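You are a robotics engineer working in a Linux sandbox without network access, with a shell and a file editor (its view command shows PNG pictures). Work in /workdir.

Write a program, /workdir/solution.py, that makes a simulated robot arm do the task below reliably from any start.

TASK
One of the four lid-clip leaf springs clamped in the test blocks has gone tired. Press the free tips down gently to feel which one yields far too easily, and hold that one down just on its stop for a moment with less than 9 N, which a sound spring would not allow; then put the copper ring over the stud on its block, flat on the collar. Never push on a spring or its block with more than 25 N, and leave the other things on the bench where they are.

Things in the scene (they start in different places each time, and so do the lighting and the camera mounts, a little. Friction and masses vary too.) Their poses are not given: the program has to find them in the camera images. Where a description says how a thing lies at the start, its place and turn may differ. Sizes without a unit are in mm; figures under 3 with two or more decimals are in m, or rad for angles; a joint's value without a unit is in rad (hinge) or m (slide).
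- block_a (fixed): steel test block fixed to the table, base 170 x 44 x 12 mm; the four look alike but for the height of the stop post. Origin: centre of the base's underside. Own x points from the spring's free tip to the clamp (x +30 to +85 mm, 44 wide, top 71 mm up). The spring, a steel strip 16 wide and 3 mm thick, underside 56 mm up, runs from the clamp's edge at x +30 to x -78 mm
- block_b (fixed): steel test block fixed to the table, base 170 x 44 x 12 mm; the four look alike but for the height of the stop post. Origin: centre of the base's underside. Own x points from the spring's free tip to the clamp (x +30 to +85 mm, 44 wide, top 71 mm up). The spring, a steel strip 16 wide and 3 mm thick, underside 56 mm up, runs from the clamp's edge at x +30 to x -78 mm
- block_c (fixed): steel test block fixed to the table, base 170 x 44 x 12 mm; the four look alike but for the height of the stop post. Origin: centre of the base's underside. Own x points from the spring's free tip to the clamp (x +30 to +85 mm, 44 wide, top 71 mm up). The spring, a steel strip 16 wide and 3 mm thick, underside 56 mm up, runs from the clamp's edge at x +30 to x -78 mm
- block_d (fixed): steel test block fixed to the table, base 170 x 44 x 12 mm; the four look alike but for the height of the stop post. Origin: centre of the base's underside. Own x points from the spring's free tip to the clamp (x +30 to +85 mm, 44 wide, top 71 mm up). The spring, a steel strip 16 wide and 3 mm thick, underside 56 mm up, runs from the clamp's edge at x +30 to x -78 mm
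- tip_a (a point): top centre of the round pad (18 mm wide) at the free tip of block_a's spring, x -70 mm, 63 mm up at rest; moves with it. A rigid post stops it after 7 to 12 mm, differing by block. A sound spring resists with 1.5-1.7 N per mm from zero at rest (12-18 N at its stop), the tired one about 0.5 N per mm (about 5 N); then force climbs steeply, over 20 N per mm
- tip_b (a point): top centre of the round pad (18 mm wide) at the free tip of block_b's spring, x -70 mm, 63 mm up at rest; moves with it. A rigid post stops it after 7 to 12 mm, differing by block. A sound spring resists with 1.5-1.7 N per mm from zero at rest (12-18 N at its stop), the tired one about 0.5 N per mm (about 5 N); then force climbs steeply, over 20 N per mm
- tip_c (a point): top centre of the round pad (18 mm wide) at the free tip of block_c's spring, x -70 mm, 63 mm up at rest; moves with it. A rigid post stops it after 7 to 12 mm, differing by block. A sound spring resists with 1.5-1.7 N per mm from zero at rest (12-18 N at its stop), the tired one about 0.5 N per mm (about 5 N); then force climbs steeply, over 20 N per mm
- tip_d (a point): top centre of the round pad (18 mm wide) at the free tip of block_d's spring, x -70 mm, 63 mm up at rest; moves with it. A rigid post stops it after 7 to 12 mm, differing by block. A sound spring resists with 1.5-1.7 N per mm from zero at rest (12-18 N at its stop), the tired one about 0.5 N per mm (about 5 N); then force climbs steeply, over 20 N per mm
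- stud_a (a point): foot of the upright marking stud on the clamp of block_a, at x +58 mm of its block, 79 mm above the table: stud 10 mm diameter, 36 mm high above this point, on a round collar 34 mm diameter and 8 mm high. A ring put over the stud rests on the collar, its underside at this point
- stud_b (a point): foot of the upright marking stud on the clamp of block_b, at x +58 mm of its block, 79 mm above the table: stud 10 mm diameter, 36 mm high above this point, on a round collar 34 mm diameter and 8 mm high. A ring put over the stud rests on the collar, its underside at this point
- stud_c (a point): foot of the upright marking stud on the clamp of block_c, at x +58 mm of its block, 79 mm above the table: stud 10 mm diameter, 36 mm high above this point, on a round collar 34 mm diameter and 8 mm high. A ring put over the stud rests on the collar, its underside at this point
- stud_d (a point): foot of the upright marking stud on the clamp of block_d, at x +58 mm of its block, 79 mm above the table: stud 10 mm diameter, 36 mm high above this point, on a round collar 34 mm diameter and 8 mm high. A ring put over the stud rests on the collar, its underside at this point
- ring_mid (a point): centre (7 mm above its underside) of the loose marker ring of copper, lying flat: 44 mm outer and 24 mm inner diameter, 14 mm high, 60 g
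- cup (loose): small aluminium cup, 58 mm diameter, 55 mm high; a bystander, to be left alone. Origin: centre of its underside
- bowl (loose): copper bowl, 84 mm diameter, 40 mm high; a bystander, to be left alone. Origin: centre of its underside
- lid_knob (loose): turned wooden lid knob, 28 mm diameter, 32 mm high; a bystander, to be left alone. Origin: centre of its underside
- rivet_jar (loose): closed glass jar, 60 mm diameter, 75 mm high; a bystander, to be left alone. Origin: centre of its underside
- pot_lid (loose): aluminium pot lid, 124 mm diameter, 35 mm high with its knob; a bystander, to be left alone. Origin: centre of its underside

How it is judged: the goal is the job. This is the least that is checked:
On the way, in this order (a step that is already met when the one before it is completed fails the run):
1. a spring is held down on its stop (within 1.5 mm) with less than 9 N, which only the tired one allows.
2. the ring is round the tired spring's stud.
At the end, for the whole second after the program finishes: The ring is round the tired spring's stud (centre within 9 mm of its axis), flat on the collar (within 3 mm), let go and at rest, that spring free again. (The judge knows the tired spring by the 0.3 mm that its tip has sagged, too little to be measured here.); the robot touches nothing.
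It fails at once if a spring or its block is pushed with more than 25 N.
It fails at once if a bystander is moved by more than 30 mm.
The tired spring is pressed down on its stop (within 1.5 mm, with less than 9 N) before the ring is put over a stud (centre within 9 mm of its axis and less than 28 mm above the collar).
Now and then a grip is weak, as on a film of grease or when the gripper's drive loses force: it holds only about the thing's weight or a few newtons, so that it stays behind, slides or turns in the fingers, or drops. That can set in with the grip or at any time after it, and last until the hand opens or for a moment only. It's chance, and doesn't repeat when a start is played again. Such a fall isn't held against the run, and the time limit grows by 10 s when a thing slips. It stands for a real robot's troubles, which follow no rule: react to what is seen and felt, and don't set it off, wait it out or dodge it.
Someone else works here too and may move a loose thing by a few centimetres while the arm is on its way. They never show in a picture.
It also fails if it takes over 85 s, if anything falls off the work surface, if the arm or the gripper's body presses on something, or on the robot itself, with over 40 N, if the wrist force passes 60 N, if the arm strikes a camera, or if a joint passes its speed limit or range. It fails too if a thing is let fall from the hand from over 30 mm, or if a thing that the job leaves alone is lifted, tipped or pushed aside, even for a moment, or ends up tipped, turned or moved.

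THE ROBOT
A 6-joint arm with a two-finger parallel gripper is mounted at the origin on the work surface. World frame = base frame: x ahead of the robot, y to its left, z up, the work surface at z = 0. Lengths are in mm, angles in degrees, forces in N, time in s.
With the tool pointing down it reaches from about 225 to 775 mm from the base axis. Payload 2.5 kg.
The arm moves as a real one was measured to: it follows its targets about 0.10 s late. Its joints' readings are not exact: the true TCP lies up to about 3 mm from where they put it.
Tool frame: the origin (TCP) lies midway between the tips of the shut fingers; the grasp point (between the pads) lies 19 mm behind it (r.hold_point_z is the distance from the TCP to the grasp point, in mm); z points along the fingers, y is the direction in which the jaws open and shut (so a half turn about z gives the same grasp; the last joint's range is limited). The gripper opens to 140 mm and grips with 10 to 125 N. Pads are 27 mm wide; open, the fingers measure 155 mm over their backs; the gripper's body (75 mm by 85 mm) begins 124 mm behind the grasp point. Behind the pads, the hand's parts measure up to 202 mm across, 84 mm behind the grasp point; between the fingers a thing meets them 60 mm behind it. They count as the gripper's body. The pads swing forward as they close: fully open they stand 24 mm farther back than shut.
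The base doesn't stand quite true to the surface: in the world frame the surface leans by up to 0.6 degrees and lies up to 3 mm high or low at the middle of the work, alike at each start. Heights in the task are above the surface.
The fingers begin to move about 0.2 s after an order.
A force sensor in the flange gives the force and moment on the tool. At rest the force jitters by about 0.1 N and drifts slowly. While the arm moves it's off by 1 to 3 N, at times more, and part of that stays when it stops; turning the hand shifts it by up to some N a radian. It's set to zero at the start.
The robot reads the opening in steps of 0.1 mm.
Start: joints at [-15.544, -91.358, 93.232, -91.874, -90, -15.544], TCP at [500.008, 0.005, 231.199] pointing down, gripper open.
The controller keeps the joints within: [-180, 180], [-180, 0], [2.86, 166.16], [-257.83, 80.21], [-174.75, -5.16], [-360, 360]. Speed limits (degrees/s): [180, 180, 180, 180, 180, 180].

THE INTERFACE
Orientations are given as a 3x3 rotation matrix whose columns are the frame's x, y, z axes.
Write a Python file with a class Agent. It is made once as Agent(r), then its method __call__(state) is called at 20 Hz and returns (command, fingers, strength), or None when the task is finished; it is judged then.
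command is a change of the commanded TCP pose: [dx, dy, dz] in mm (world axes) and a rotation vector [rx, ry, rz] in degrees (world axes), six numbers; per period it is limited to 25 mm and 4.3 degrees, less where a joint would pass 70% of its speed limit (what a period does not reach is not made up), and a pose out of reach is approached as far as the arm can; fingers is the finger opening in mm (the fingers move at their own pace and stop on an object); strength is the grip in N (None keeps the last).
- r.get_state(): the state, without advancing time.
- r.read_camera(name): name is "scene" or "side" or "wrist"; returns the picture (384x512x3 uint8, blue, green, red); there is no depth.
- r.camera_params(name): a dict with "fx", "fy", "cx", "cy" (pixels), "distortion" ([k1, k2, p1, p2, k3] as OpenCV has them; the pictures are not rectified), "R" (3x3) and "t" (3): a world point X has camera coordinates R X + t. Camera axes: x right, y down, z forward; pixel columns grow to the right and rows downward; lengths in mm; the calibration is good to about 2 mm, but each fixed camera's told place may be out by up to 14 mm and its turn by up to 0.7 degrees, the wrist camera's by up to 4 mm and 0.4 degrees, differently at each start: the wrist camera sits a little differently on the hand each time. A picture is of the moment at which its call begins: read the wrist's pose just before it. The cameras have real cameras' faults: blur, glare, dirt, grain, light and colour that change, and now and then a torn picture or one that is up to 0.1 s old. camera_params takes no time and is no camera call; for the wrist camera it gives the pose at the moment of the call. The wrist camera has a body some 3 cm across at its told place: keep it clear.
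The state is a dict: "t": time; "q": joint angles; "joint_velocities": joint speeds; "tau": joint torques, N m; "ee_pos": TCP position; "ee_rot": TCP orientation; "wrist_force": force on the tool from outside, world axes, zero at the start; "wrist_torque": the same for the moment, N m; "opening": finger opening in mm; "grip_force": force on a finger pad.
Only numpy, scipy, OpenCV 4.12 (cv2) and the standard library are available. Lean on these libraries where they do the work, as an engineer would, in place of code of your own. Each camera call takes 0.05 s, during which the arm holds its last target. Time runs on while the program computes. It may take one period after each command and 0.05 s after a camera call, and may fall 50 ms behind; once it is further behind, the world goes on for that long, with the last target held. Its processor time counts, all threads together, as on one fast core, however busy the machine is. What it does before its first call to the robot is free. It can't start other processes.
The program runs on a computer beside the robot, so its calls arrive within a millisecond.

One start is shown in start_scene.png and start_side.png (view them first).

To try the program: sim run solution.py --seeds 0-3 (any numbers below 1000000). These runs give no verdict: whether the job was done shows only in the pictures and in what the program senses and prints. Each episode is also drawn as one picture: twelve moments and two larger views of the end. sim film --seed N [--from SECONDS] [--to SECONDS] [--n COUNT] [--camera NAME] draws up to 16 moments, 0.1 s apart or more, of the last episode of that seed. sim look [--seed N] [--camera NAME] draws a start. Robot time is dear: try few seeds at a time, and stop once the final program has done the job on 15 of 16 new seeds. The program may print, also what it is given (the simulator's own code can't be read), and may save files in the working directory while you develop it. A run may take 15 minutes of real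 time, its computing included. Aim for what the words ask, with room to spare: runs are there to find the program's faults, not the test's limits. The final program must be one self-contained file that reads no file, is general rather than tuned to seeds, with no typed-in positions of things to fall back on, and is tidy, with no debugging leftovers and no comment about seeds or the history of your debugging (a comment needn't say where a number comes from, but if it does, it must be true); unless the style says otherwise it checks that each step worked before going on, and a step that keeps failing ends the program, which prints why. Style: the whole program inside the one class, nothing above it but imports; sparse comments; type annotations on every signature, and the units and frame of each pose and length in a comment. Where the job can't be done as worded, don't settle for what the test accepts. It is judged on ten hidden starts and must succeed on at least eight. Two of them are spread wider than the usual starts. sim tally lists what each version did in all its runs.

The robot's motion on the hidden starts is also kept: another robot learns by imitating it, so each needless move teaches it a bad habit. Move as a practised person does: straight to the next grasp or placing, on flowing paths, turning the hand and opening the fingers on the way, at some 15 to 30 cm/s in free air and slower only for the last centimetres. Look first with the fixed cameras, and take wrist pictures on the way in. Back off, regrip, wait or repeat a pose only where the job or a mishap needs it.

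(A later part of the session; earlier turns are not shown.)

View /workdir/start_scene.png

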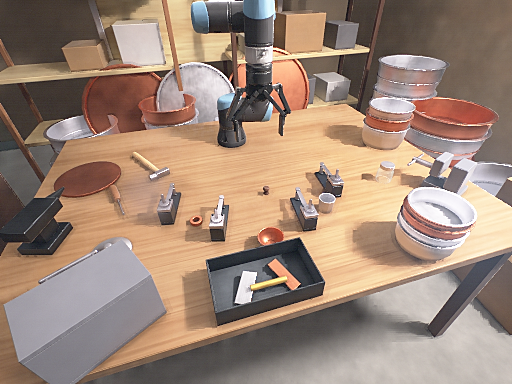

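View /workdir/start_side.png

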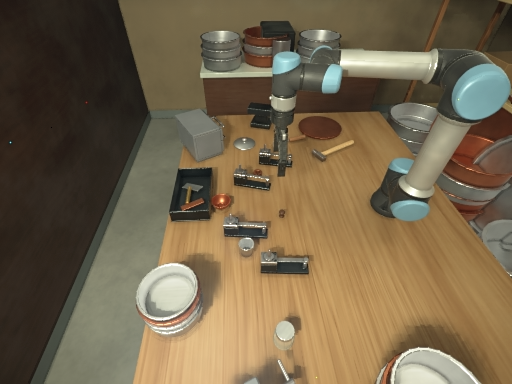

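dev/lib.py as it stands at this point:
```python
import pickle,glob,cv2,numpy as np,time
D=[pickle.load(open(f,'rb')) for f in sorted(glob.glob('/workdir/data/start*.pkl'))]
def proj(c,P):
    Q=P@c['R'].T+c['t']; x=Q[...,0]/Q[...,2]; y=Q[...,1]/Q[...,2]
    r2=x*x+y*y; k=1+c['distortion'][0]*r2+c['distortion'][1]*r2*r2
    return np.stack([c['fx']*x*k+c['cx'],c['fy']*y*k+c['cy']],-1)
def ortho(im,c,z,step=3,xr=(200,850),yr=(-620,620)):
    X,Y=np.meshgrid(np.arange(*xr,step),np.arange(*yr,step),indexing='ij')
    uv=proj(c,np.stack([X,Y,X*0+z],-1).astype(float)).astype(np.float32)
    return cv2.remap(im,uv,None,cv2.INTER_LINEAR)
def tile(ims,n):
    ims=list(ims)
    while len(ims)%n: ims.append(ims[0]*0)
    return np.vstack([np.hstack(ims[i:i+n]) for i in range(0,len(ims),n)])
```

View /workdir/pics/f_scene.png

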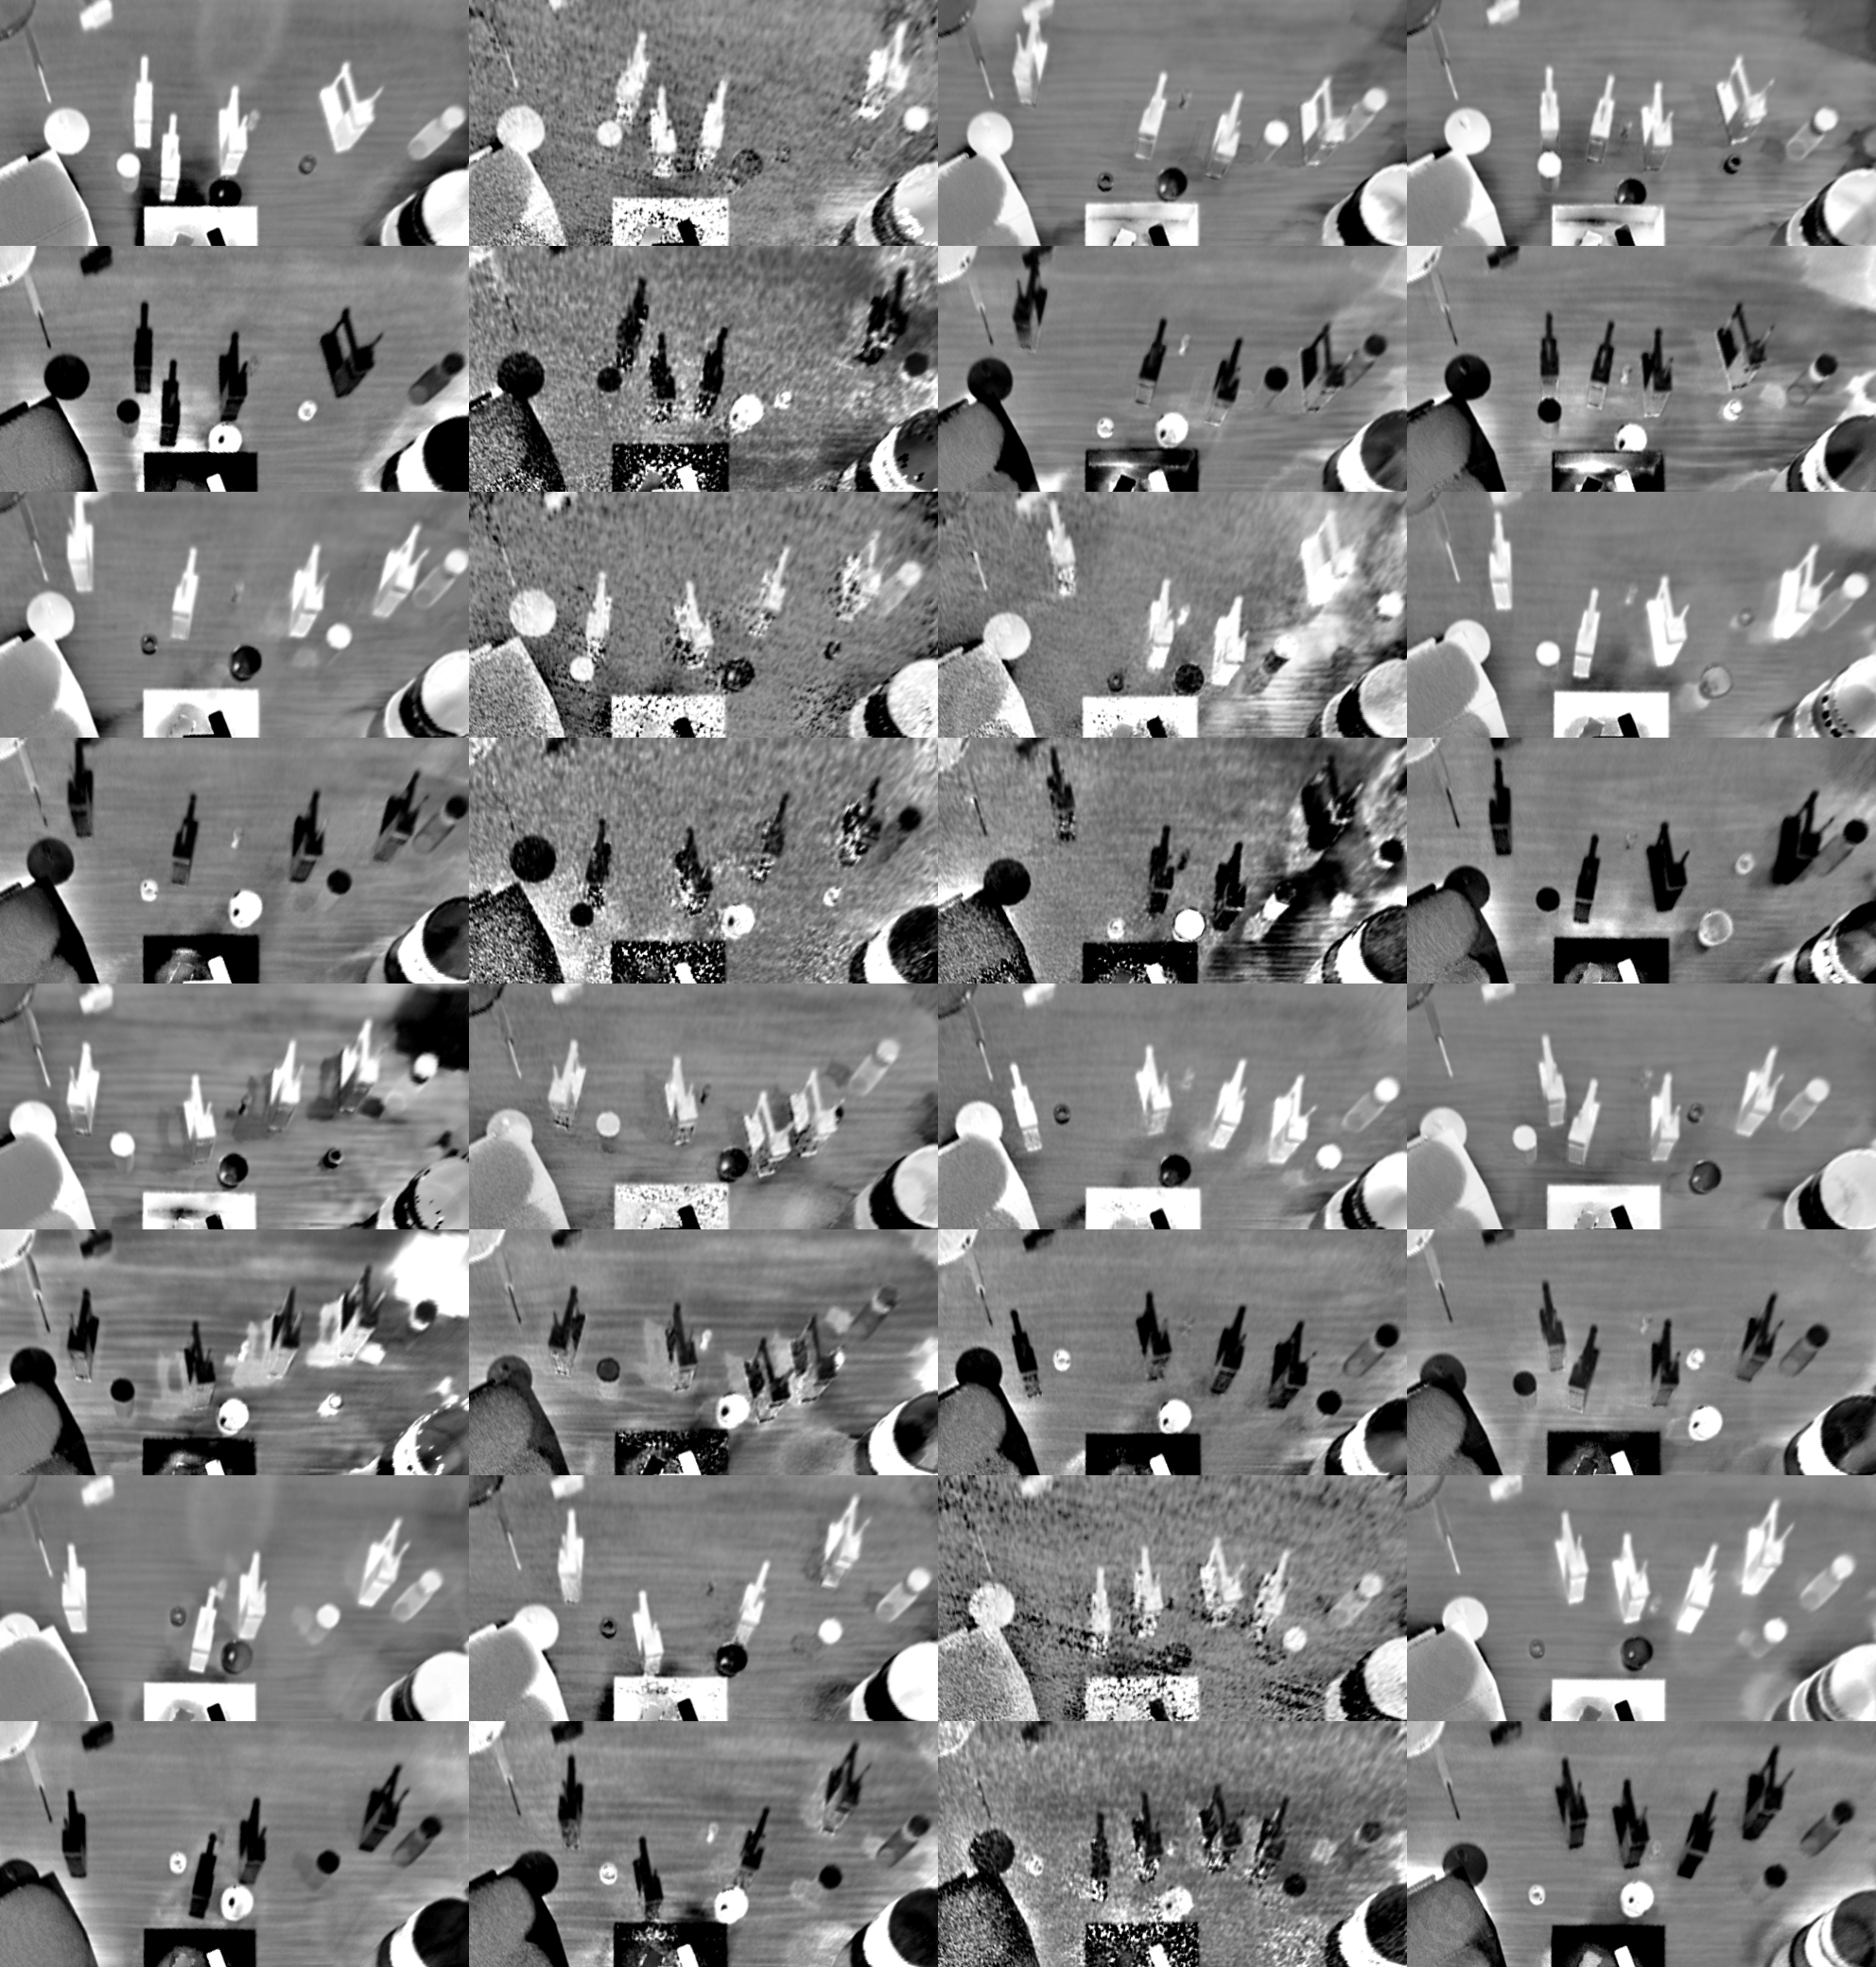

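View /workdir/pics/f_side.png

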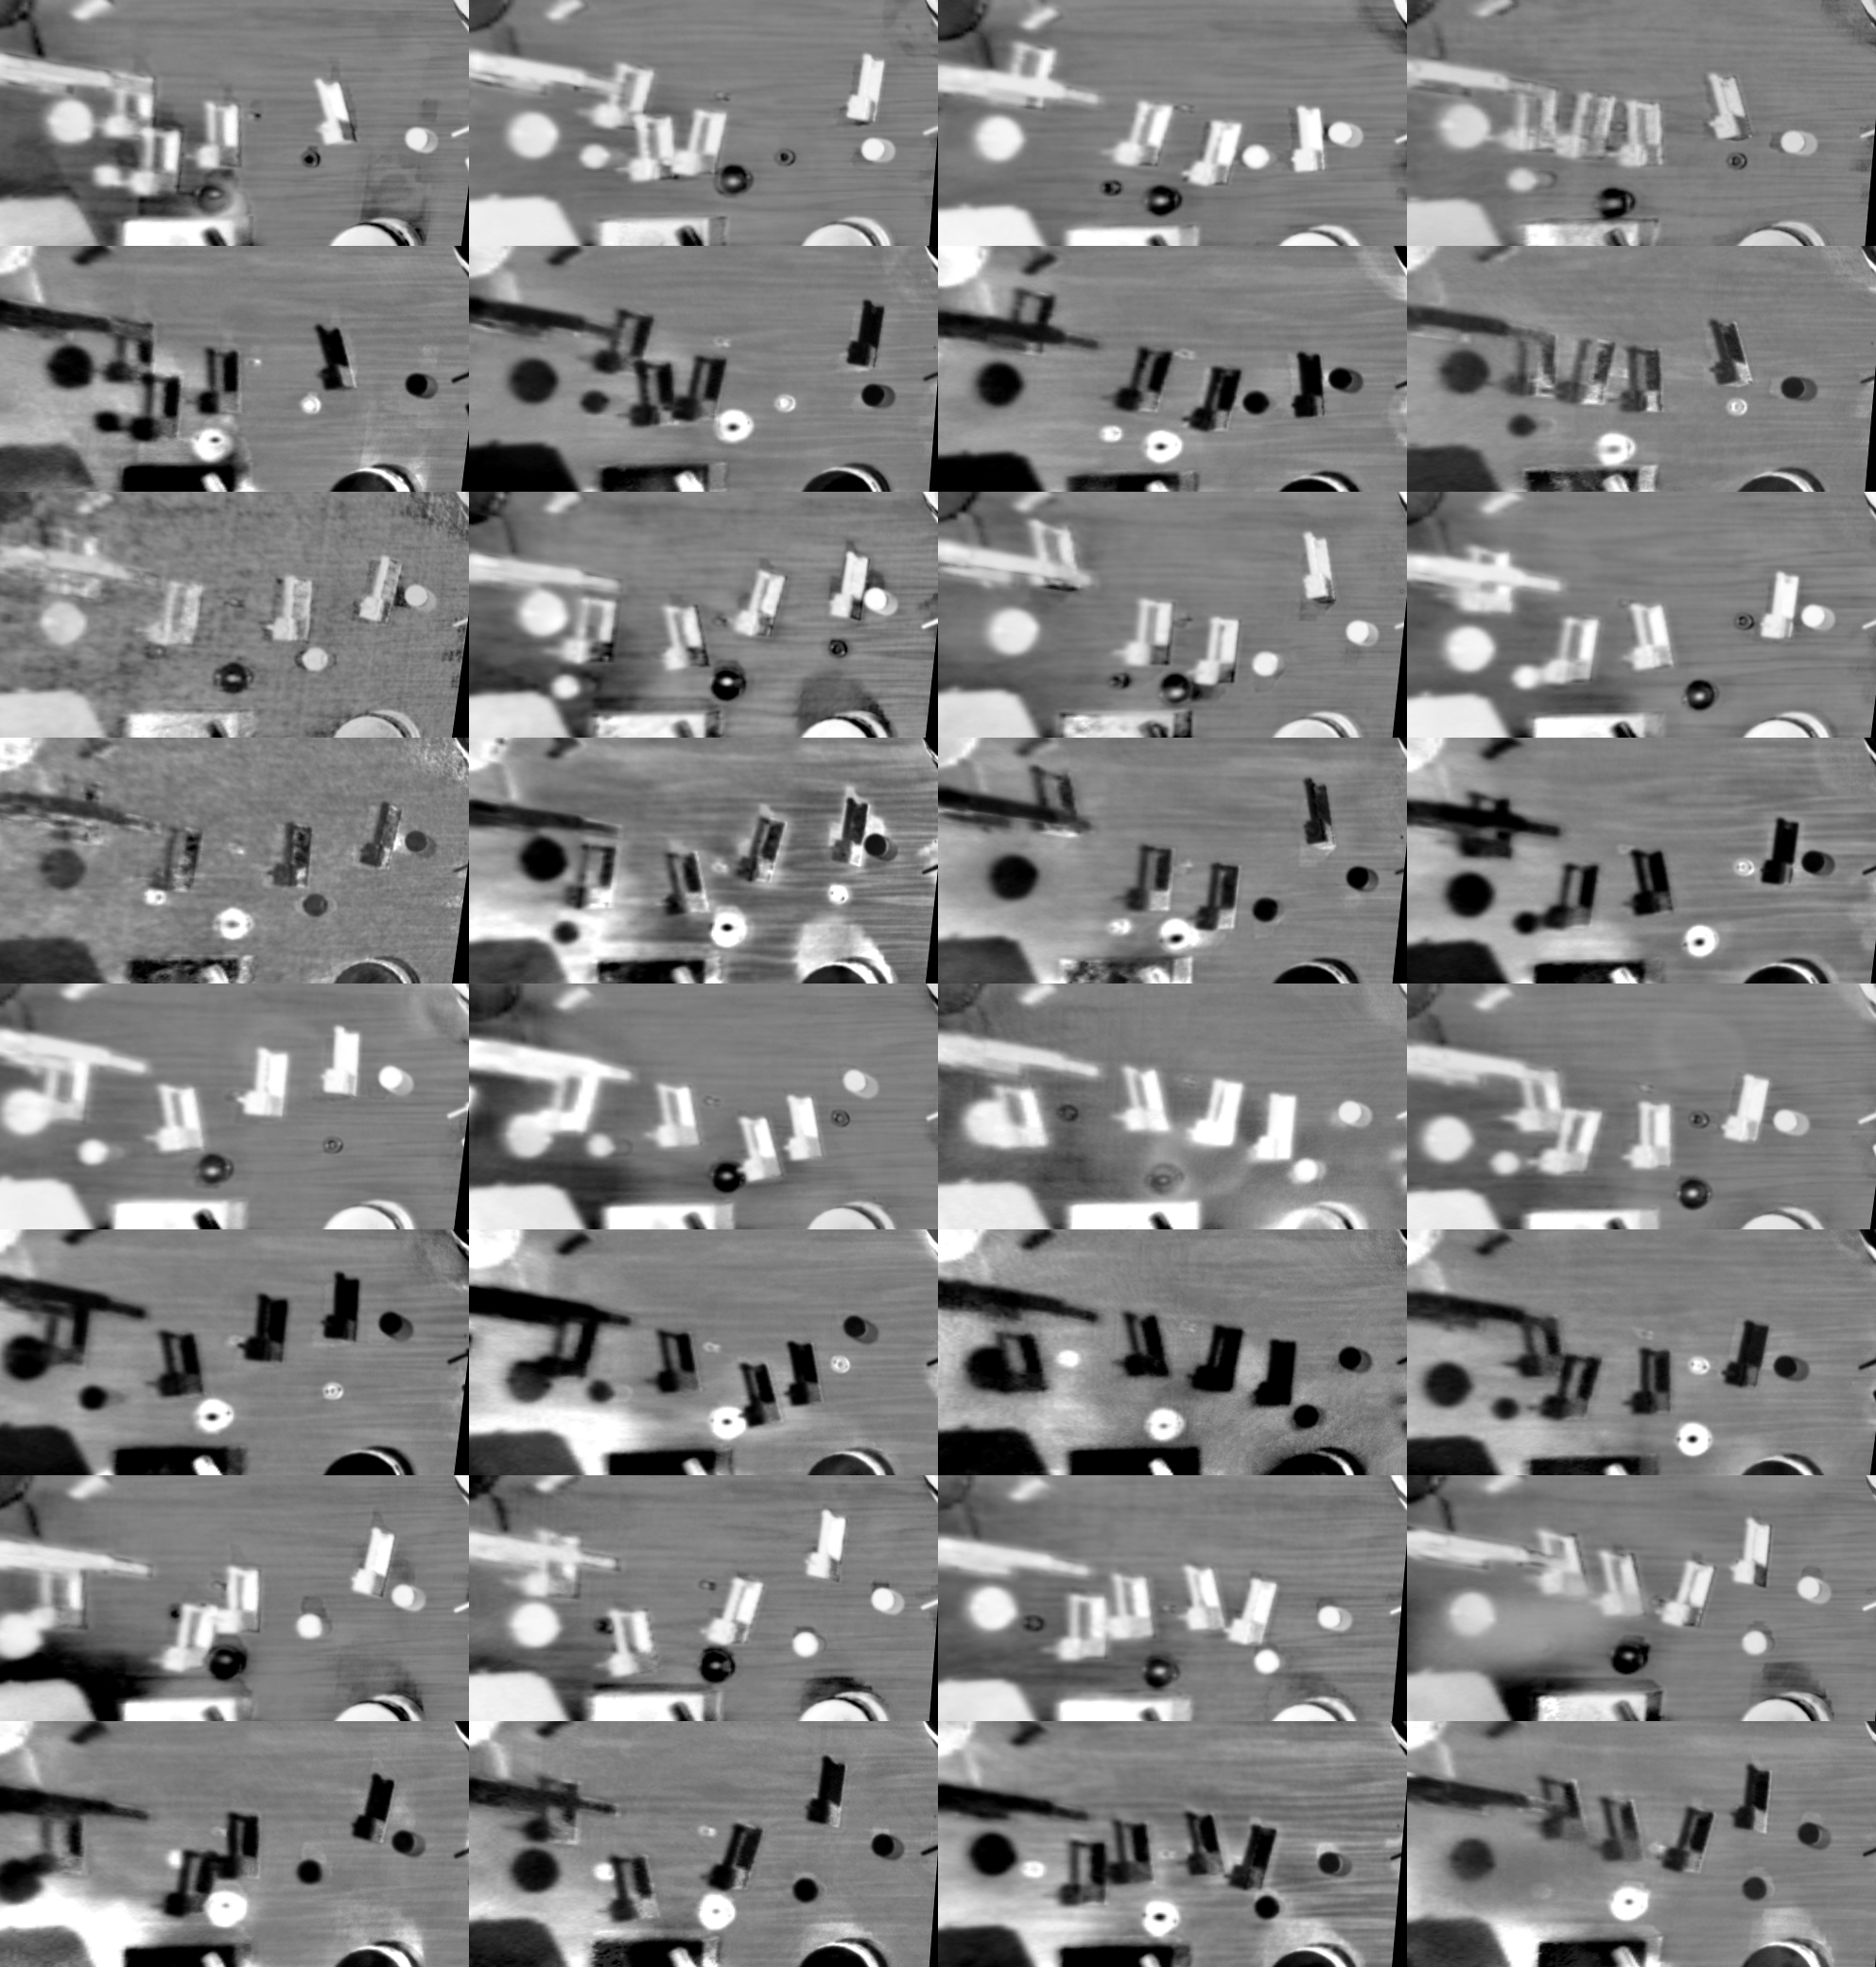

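```bash
cd /workdir/dev; cat > det.py <<'E'
from lib import *
from scipy import ndimage
def box(x0,x1,w,z0,z1): return np.array([[x,y,z] for x in (x0,x1) for y in (-w,w) for z in (z0,z1)],float)
def cyl(x,r,z0,z1): return np.array([[x+r*np.cos(a),r*np.sin(a),z] for a in np.arange(10)*np.pi/5 for z in (z0,z1)])
PARTS=[box(-85,85,22,0,12),box(30,85,22,0,71),box(-72,30,8,56,59),cyl(-70,9,59,63),cyl(-70,6,12,46),cyl(58,17,71,79),cyl(58,5,79,115)]
def feat(im,k):
    im=cv2.GaussianBlur(im,(0,0),0.8)
    sm=cv2.resize(im,None,fx=.25,fy=.25,interpolation=cv2.INTER_AREA)
    bg=cv2.resize(cv2.medianBlur(sm,k),im.shape[1::-1]).astype(np.float32)
    f=im.astype(np.float32)
    b=np.log(bg+8); l=np.log(f+8)-b
    s=np.maximum(b[...,2]-b[...,0],.3)
    grey=(l[...,0]-l[...,2])/s
    steel=np.clip(np.maximum((grey-.15)/.45,(-l[...,2]-.7)/.5),0,1)
    red=(l[...,2]-l[...,1])/s
    return steel,red,l
def place(P,pose):
    c,s=np.cos(pose[2]),np.sin(pose[2])
    return P@np.array([[c,s,0],[-s,c,0],[0,0,1]])+[pose[0],pose[1],0]
STEP=5;XR=(200,860);YR=(-650,650)
def kern(rect,yaw,margin):
    g=np.arange(-22,23)*STEP; X,Y=np.meshgrid(g,g,indexing='ij')
    u=X*np.cos(yaw)+Y*np.sin(yaw); v=-X*np.sin(yaw)+Y*np.cos(yaw)
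    d=np.maximum(np.maximum(rect[0]-u,u-rect[1]),abs(v)-rect[2])
    a=np.clip(.5-d/STEP,0,1); b=np.clip(.5-(d-margin)/STEP,0,1)-a
    return (a/a.sum()-b/b.sum()).astype(np.float32)
YAWS=np.radians(np.arange(-180,180,12))
SL=[(6,(-85,85,22),.45),(58,(-79,30,8),.25),(66,(30,85,22),.3)]
K=[[kern(r,y,18)*w for z,r,w in SL] for y in YAWS]
def coarse(views):
    tot=[]
    for steel,c in views:
        o=[ortho(steel,c,z,STEP,XR,YR) for z,_,_ in SL]
        S=np.array([cv2.dilate(sum(cv2.filter2D(m,-1,k) for m,k in zip(o,ks)),np.ones((5,5))) for ks in K])
        tot.append(S)
    return (tot[0]+tot[1])/2
def silh(steel,c,pose,rad):
    uv=[proj(c,place(p,pose)) for p in PARTS]; al=np.vstack(uv)
    dist=(c['R']@[pose[0],pose[1],40]+c['t'])[2]; sc=c['fx']/dist
    m=int(14*sc+1.5); r=int(rad*sc+1)
    lo=np.floor(al.min(0)).astype(int)-m; n=np.ceil(al.max(0)).astype(int)+m-lo
    T=np.zeros((n[1],n[0]),np.uint8)
    for q in uv: cv2.fillConvexPoly(T,cv2.convexHull(np.round((q-lo)*16).astype(np.int32)),255,cv2.LINE_8,4)
    a=(T>0).astype(np.float32); b=cv2.dilate(a,np.ones((2*m+1,2*m+1)))-a
    W=cv2.warpAffine(steel,np.float32([[1,0,r-lo[0]],[0,1,r-lo[1]]]),(n[0]+2*r,n[1]+2*r))
    S=cv2.matchTemplate(W,a/a.sum()-b/b.sum(),cv2.TM_CCORR)
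    _,v,_,loc=cv2.minMaxLoc(S)
    u=proj(c,np.array([pose[0],pose[1],40.]))+np.array(loc)-r
    ray=c['R'].T@np.r_[cv2.undistortPoints(u.reshape(1,1,2),np.array([[c['fx'],0,c['cx']],[0,c['fy'],c['cy']],[0,0,1]]),c['distortion']).ravel(),1]
    o=-c['R'].T@c['t']; p=o+ray*(40-o[2])/ray[2]
    return v,p[:2]
def blocks(views):
    S=coarse(views); best=S.max(0); out=[]
    X,Y=np.meshgrid(np.arange(*XR,STEP),np.arange(*YR,STEP),indexing='ij')
    for i in range(8):
        ix=np.unravel_index(best.argmax(),best.shape); p=np.array([X[ix],Y[ix]],float); y0=YAWS[S[:,ix[0],ix[1]].argmax()]; s0=best[ix]
        u=(X-p[0])*np.cos(y0)+(Y-p[1])*np.sin(y0); v=-(X-p[0])*np.sin(y0)+(Y-p[1])*np.cos(y0)
        best[(abs(u)<110)&(abs(v)<55)]=-1
        res=[]
        for dy in np.radians([-18,-12,-6,0,6,12,18,168,180,192]):
            m=[silh(st,c,[*p,y0+dy],35) for st,c in views]
            res.append((np.mean([a for a,_ in m]),np.mean([b for _,b in m],0),y0+dy,s0,m))
        flip=max(r[0] for r in res[7:]),max(r[0] for r in res[:7])
        out.append(max(res,key=lambda r:r[0])+(min(flip),))
    return sorted(out,key=lambda r:-r[0])
if __name__=='__main__':
    cv2.setNumThreads(1)
    ims=[]
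    for i,d in enumerate(D):
        t=time.time()
        views=[(feat(d[n][0],25)[0],d[n][1]) for n in ('scene','side')]
        B=blocks(views); print(i,'%.2fs'%(time.time()-t))
        for b in B[:6]: print('   %.2f'%b[0],b[1].round(),'%d'%np.degrees(b[2]),'coarse %.2f'%b[3],'%.2f %.2f'%(b[4][0][0],b[4][1][0]),(b[4][0][1]-b[4][1][1]).round(),'flip %.2f'%b[5])
        im=d['wrist'][0].copy()
        for b in B[:4]:
            for p in PARTS: cv2.polylines(im,[cv2.convexHull(proj(d['wrist'][1],place(p,[*b[1],b[2]])).astype(np.int32))],True,(0,255,0))
        ims.append(im)
    cv2.imwrite('../pics/d.png',tile(ims,4))
E
python3 det.py
```

View /workdir/pics/d.png

```text
0 1.70s
   0.83 [504. 273.] 18 coarse 0.52 0.80 0.86 [10. -8.] flip 0.62
   0.75 [563. -15.] 0 coarse 0.54 0.84 0.66 [11. -4.] flip 0.57
   0.67 [ 493. -242.] 0 coarse 0.60 0.86 0.48 [13.  1.] flip 0.60
   0.60 [ 629. -172.] 0 coarse 0.59 0.78 0.42 [7. 1.] flip 0.50
   0.51 [ 803. -171.] 84 coarse 0.31 0.52 0.49 [-13.  31.] flip 0.47
   0.48 [ 859. -216.] 0 coarse 0.35 0.54 0.41 [-7. -5.] flip 0.47
1 1.66s
   0.76 [426. 449.] -12 coarse 0.45 0.71 0.81 [-27.  17.] flip 0.59
   0.68 [565.  19.] -12 coarse 0.57 0.78 0.59 [-18.  -4.] flip 0.56
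   0.65 [ 446. -179.] -12 coarse 0.49 0.71 0.60 [-29. -15.] flip 0.51
   0.63 [ 579. -109.] 6 coarse 0.51 0.70 0.56 [-20. -14.] flip 0.47
   0.48 [ 827. -207.] 0 coarse 0.31 0.51 0.45 [-52. -23.] flip 0.46
   0.44 [603. -61.] 96 coarse 0.31 0.30 0.58 [-68.  11.] flip 0.43
2 1.64s
   0.77 [588. 133.] -18 coarse 0.52 0.73 0.81 [-20.  -3.] flip 0.61
   0.73 [558. 368.] 6 coarse 0.51 0.66 0.81 [-16.  -3.] flip 0.59
   0.71 [543. -55.] -18 coarse 0.60 0.71 0.72 [-21. -11.] flip 0.58
   0.56 [ 391. -362.] -12 coarse 0.39 0.65 0.46 [-21. -19.] flip 0.47
   0.49 [ 843. -205.] 0 coarse 0.31 0.60 0.37 [-59.  -4.] flip 0.41
   0.46 [ 810. -152.] 84 coarse 0.30 0.46 0.47 [-38.  11.] flip 0.45
3 1.64s
   0.74 [488. 240.] 18 coarse 0.51 0.71 0.78 [13. -7.] flip 0.56
   0.68 [554.  27.] 0 coarse 0.51 0.71 0.65 [0. 1.] flip 0.47
   0.60 [ 537. -108.] -12 coarse 0.62 0.67 0.53 [4. 2.] flip 0.50
   0.55 [ 520. -245.] 0 coarse 0.56 0.70 0.40 [10.  5.] flip 0.52
   0.55 [842.   7.] 0 coarse 0.33 0.61 0.48 [-24.  10.] flip 0.47
   0.54 [ 839. -221.] 0 coarse 0.34 0.59 0.49 [-40.  16.] flip 0.48
4 1.66s
   0.76 [500. 175.] -6 coarse 0.44 0.80 0.72 [-19.   4.] flip 0.58
   0.71 [ 507. -128.] -12 coarse 0.58 0.82 0.60 [-28.  -9.] flip 0.55
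   0.68 [449. 407.] -18 coarse 0.43 0.79 0.57 [-22.  10.] flip 0.49
   0.61 [ 378. -393.] 0 coarse 0.39 0.76 0.45 [-27. -12.] flip 0.45
   0.54 [ 828. -211.] 0 coarse 0.32 0.57 0.52 [-60. -12.] flip 0.51
   0.49 [ 791. -163.] 84 coarse 0.30 0.50 0.48 [-33.  10.] flip 0.48
5 1.70s
   0.70 [454. 395.] -12 coarse 0.45 0.69 0.71 [ 4. -8.] flip 0.52
   0.70 [580. -34.] 12 coarse 0.54 0.76 0.64 [-8. -8.] flip 0.52
   0.70 [494. 165.] -18 coarse 0.48 0.66 0.73 [-6. -6.] flip 0.56
   0.61 [ 560. -265.] -6 coarse 0.50 0.73 0.50 [-12. -17.] flip 0.43
   0.51 [ 866. -212.] 168 coarse 0.31 0.44 0.58 [-11. -24.] flip 0.48
   0.50 [849.  15.] -6 coarse 0.30 0.58 0.41 [-6.  4.] flip 0.44
6 1.68s
   0.82 [619. 137.] -6 coarse 0.43 0.82 0.81 [ 3. -5.] flip 0.60
   0.73 [573. -38.] -6 coarse 0.52 0.78 0.68 [ 7. -6.] flip 0.57
   0.69 [405. 387.] 12 coarse 0.38 0.60 0.78 [ -5. -13.] flip 0.55
   0.64 [ 372. -291.] 12 coarse 0.53 0.77 0.51 [11. -9.] flip 0.48
   0.51 [ 805. -167.] 84 coarse 0.29 0.50 0.52 [-26.  27.] flip 0.44
   0.47 [ 842. -214.] 0 coarse 0.33 0.56 0.38 [-33.  -4.] flip 0.45
7 1.57s
   0.82 [573.  46.] 12 coarse 0.48 0.89 0.76 [-11.   4.] flip 0.62
   0.80 [496. 385.] -6 coarse 0.41 0.78 0.83 [-7.  5.] flip 0.58
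   0.67 [ 606. -151.] -12 coarse 0.62 0.81 0.53 [-16.  10.] flip 0.55
   0.64 [ 424. -371.] 6 coarse 0.50 0.76 0.52 [-14.   3.] flip 0.49
   0.53 [ 842. -208.] 0 coarse 0.32 0.59 0.48 [-43.  -0.] flip 0.49
   0.52 [ 648. -221.] 96 coarse 0.34 0.39 0.66 [-61.  27.] flip 0.40
8 1.67s
   0.80 [483. 112.] -6 coarse 0.41 0.72 0.89 [40. 11.] flip 0.60
   0.76 [428. 300.] -6 coarse 0.43 0.65 0.87 [33.  7.] flip 0.53
   0.74 [ 567. -111.] 12 coarse 0.50 0.72 0.75 [23. 20.] flip 0.56
   0.57 [ 491. -406.] -6 coarse 0.37 0.76 0.37 [28. 30.] flip 0.47
   0.47 [ 836. -224.] 0 coarse 0.35 0.59 0.36 [-17.  13.] flip 0.44
   0.45 [ 801. -179.] 84 coarse 0.29 0.43 0.47 [11. 37.] flip 0.45
9 1.66s
   0.72 [571. 271.] 12 coarse 0.54 0.64 0.80 [-15. -12.] flip 0.56
   0.71 [541. -59.] 6 coarse 0.51 0.72 0.69 [-17. -22.] flip 0.54
   0.67 [627. 152.] 12 coarse 0.48 0.60 0.74 [-11. -14.] flip 0.56
   0.59 [ 498. -337.] -12 coarse 0.33 0.73 0.45 [ -7. -37.] flip 0.49
   0.53 [ 804. -150.] 78 coarse 0.27 0.54 0.52 [-27.  -3.] flip 0.47
   0.53 [ 835. -195.] 0 coarse 0.27 0.56 0.50 [-52. -31.] flip 0.49
10 1.69s
   0.83 [580. 287.] -6 coarse 0.41 0.83 0.84 [ 3. -3.] flip 0.61
   0.82 [546. 139.] -12 coarse 0.41 0.80 0.84 [  3. -10.] flip 0.61
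   0.75 [508. -58.] 12 coarse 0.50 0.75 0.76 [-4. -7.] flip 0.56
   0.69 [ 550. -387.] 12 coarse 0.56 0.79 0.58 [-2. -3.] flip 0.54
   0.59 [840.  35.] -6 coarse 0.32 0.62 0.55 [-19.   0.] flip 0.50
   0.52 [ 843. -201.] 0 coarse 0.33 0.58 0.46 [-49. -13.] flip 0.47
11 1.68s
   0.79 [523. 292.] -12 coarse 0.49 0.72 0.86 [-18.  -7.] flip 0.60
   0.75 [590.  48.] 0 coarse 0.49 0.72 0.78 [-18.  -3.] flip 0.57
   0.65 [ 497. -238.] 12 coarse 0.53 0.71 0.60 [-30.  -1.] flip 0.50
   0.61 [ 601. -153.] -12 coarse 0.55 0.67 0.56 [-26.   4.] flip 0.50
   0.51 [ 844. -225.] 0 coarse 0.31 0.57 0.45 [-66.   1.] flip 0.46
   0.49 [ 806. -175.] 84 coarse 0.31 0.51 0.48 [-43.  23.] flip 0.47
12 1.70s
   0.82 [449. 374.] -12 coarse 0.48 0.75 0.88 [ 31. -19.] flip 0.63
   0.73 [537.  35.] 0 coarse 0.49 0.81 0.65 [12. -2.] flip 0.61
   0.72 [626. -83.] -12 coarse 0.60 0.80 0.64 [ 3. -1.] flip 0.62
   0.56 [ 523. -427.] 0 coarse 0.46 0.80 0.32 [-3. 18.] flip 0.51
   0.50 [ 862. -215.] 0 coarse 0.33 0.56 0.44 [-12.  -3.] flip 0.49
   0.47 [861.  14.] -6 coarse 0.33 0.62 0.33 [-6.  5.] flip 0.45
13 1.65s
   0.79 [561. 110.] -18 coarse 0.50 0.74 0.85 [ 7. 12.] flip 0.63
   0.78 [398. 341.] -6 coarse 0.42 0.68 0.88 [17.  4.] flip 0.58
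   0.67 [ 440. -354.] 0 coarse 0.49 0.81 0.54 [11. 19.] flip 0.48
   0.67 [ 629. -160.] 12 coarse 0.58 0.65 0.70 [-11.  11.] flip 0.50
   0.51 [833.   9.] 0 coarse 0.32 0.60 0.43 [-19.  12.] flip 0.47
   0.48 [ 837. -218.] 0 coarse 0.34 0.58 0.38 [-35.  10.] flip 0.44
14 1.68s
   0.71 [514. 101.] 12 coarse 0.46 0.71 0.72 [-17.  12.] flip 0.57
   0.69 [549. 238.] -18 coarse 0.45 0.62 0.76 [-17.  10.] flip 0.57
   0.65 [ 591. -196.] 0 coarse 0.60 0.77 0.53 [-17.   5.] flip 0.52
   0.65 [537. -81.] 6 coarse 0.46 0.71 0.59 [-12.   9.] flip 0.47
   0.49 [ 807. -158.] 72 coarse 0.29 0.49 0.48 [-23.  25.] flip 0.44
   0.45 [ 856. -212.] 6 coarse 0.32 0.46 0.45 [-31.  13.] flip 0.43
15 1.59s
   0.82 [417. 302.] -6 coarse 0.44 0.82 0.82 [ 17. -11.] flip 0.59
   0.81 [519. 140.] -18 coarse 0.48 0.86 0.76 [ 15. -10.] flip 0.64
   0.70 [496. -39.] 12 coarse 0.48 0.81 0.58 [11. -9.] flip 0.47
   0.69 [ 442. -190.] 12 coarse 0.46 0.80 0.58 [11. -5.] flip 0.49
   0.54 [845.  20.] -6 coarse 0.33 0.60 0.49 [ 0. -0.] flip 0.49
   0.54 [ 840. -209.] 0 coarse 0.33 0.60 0.48 [-18. -12.] flip 0.51
```

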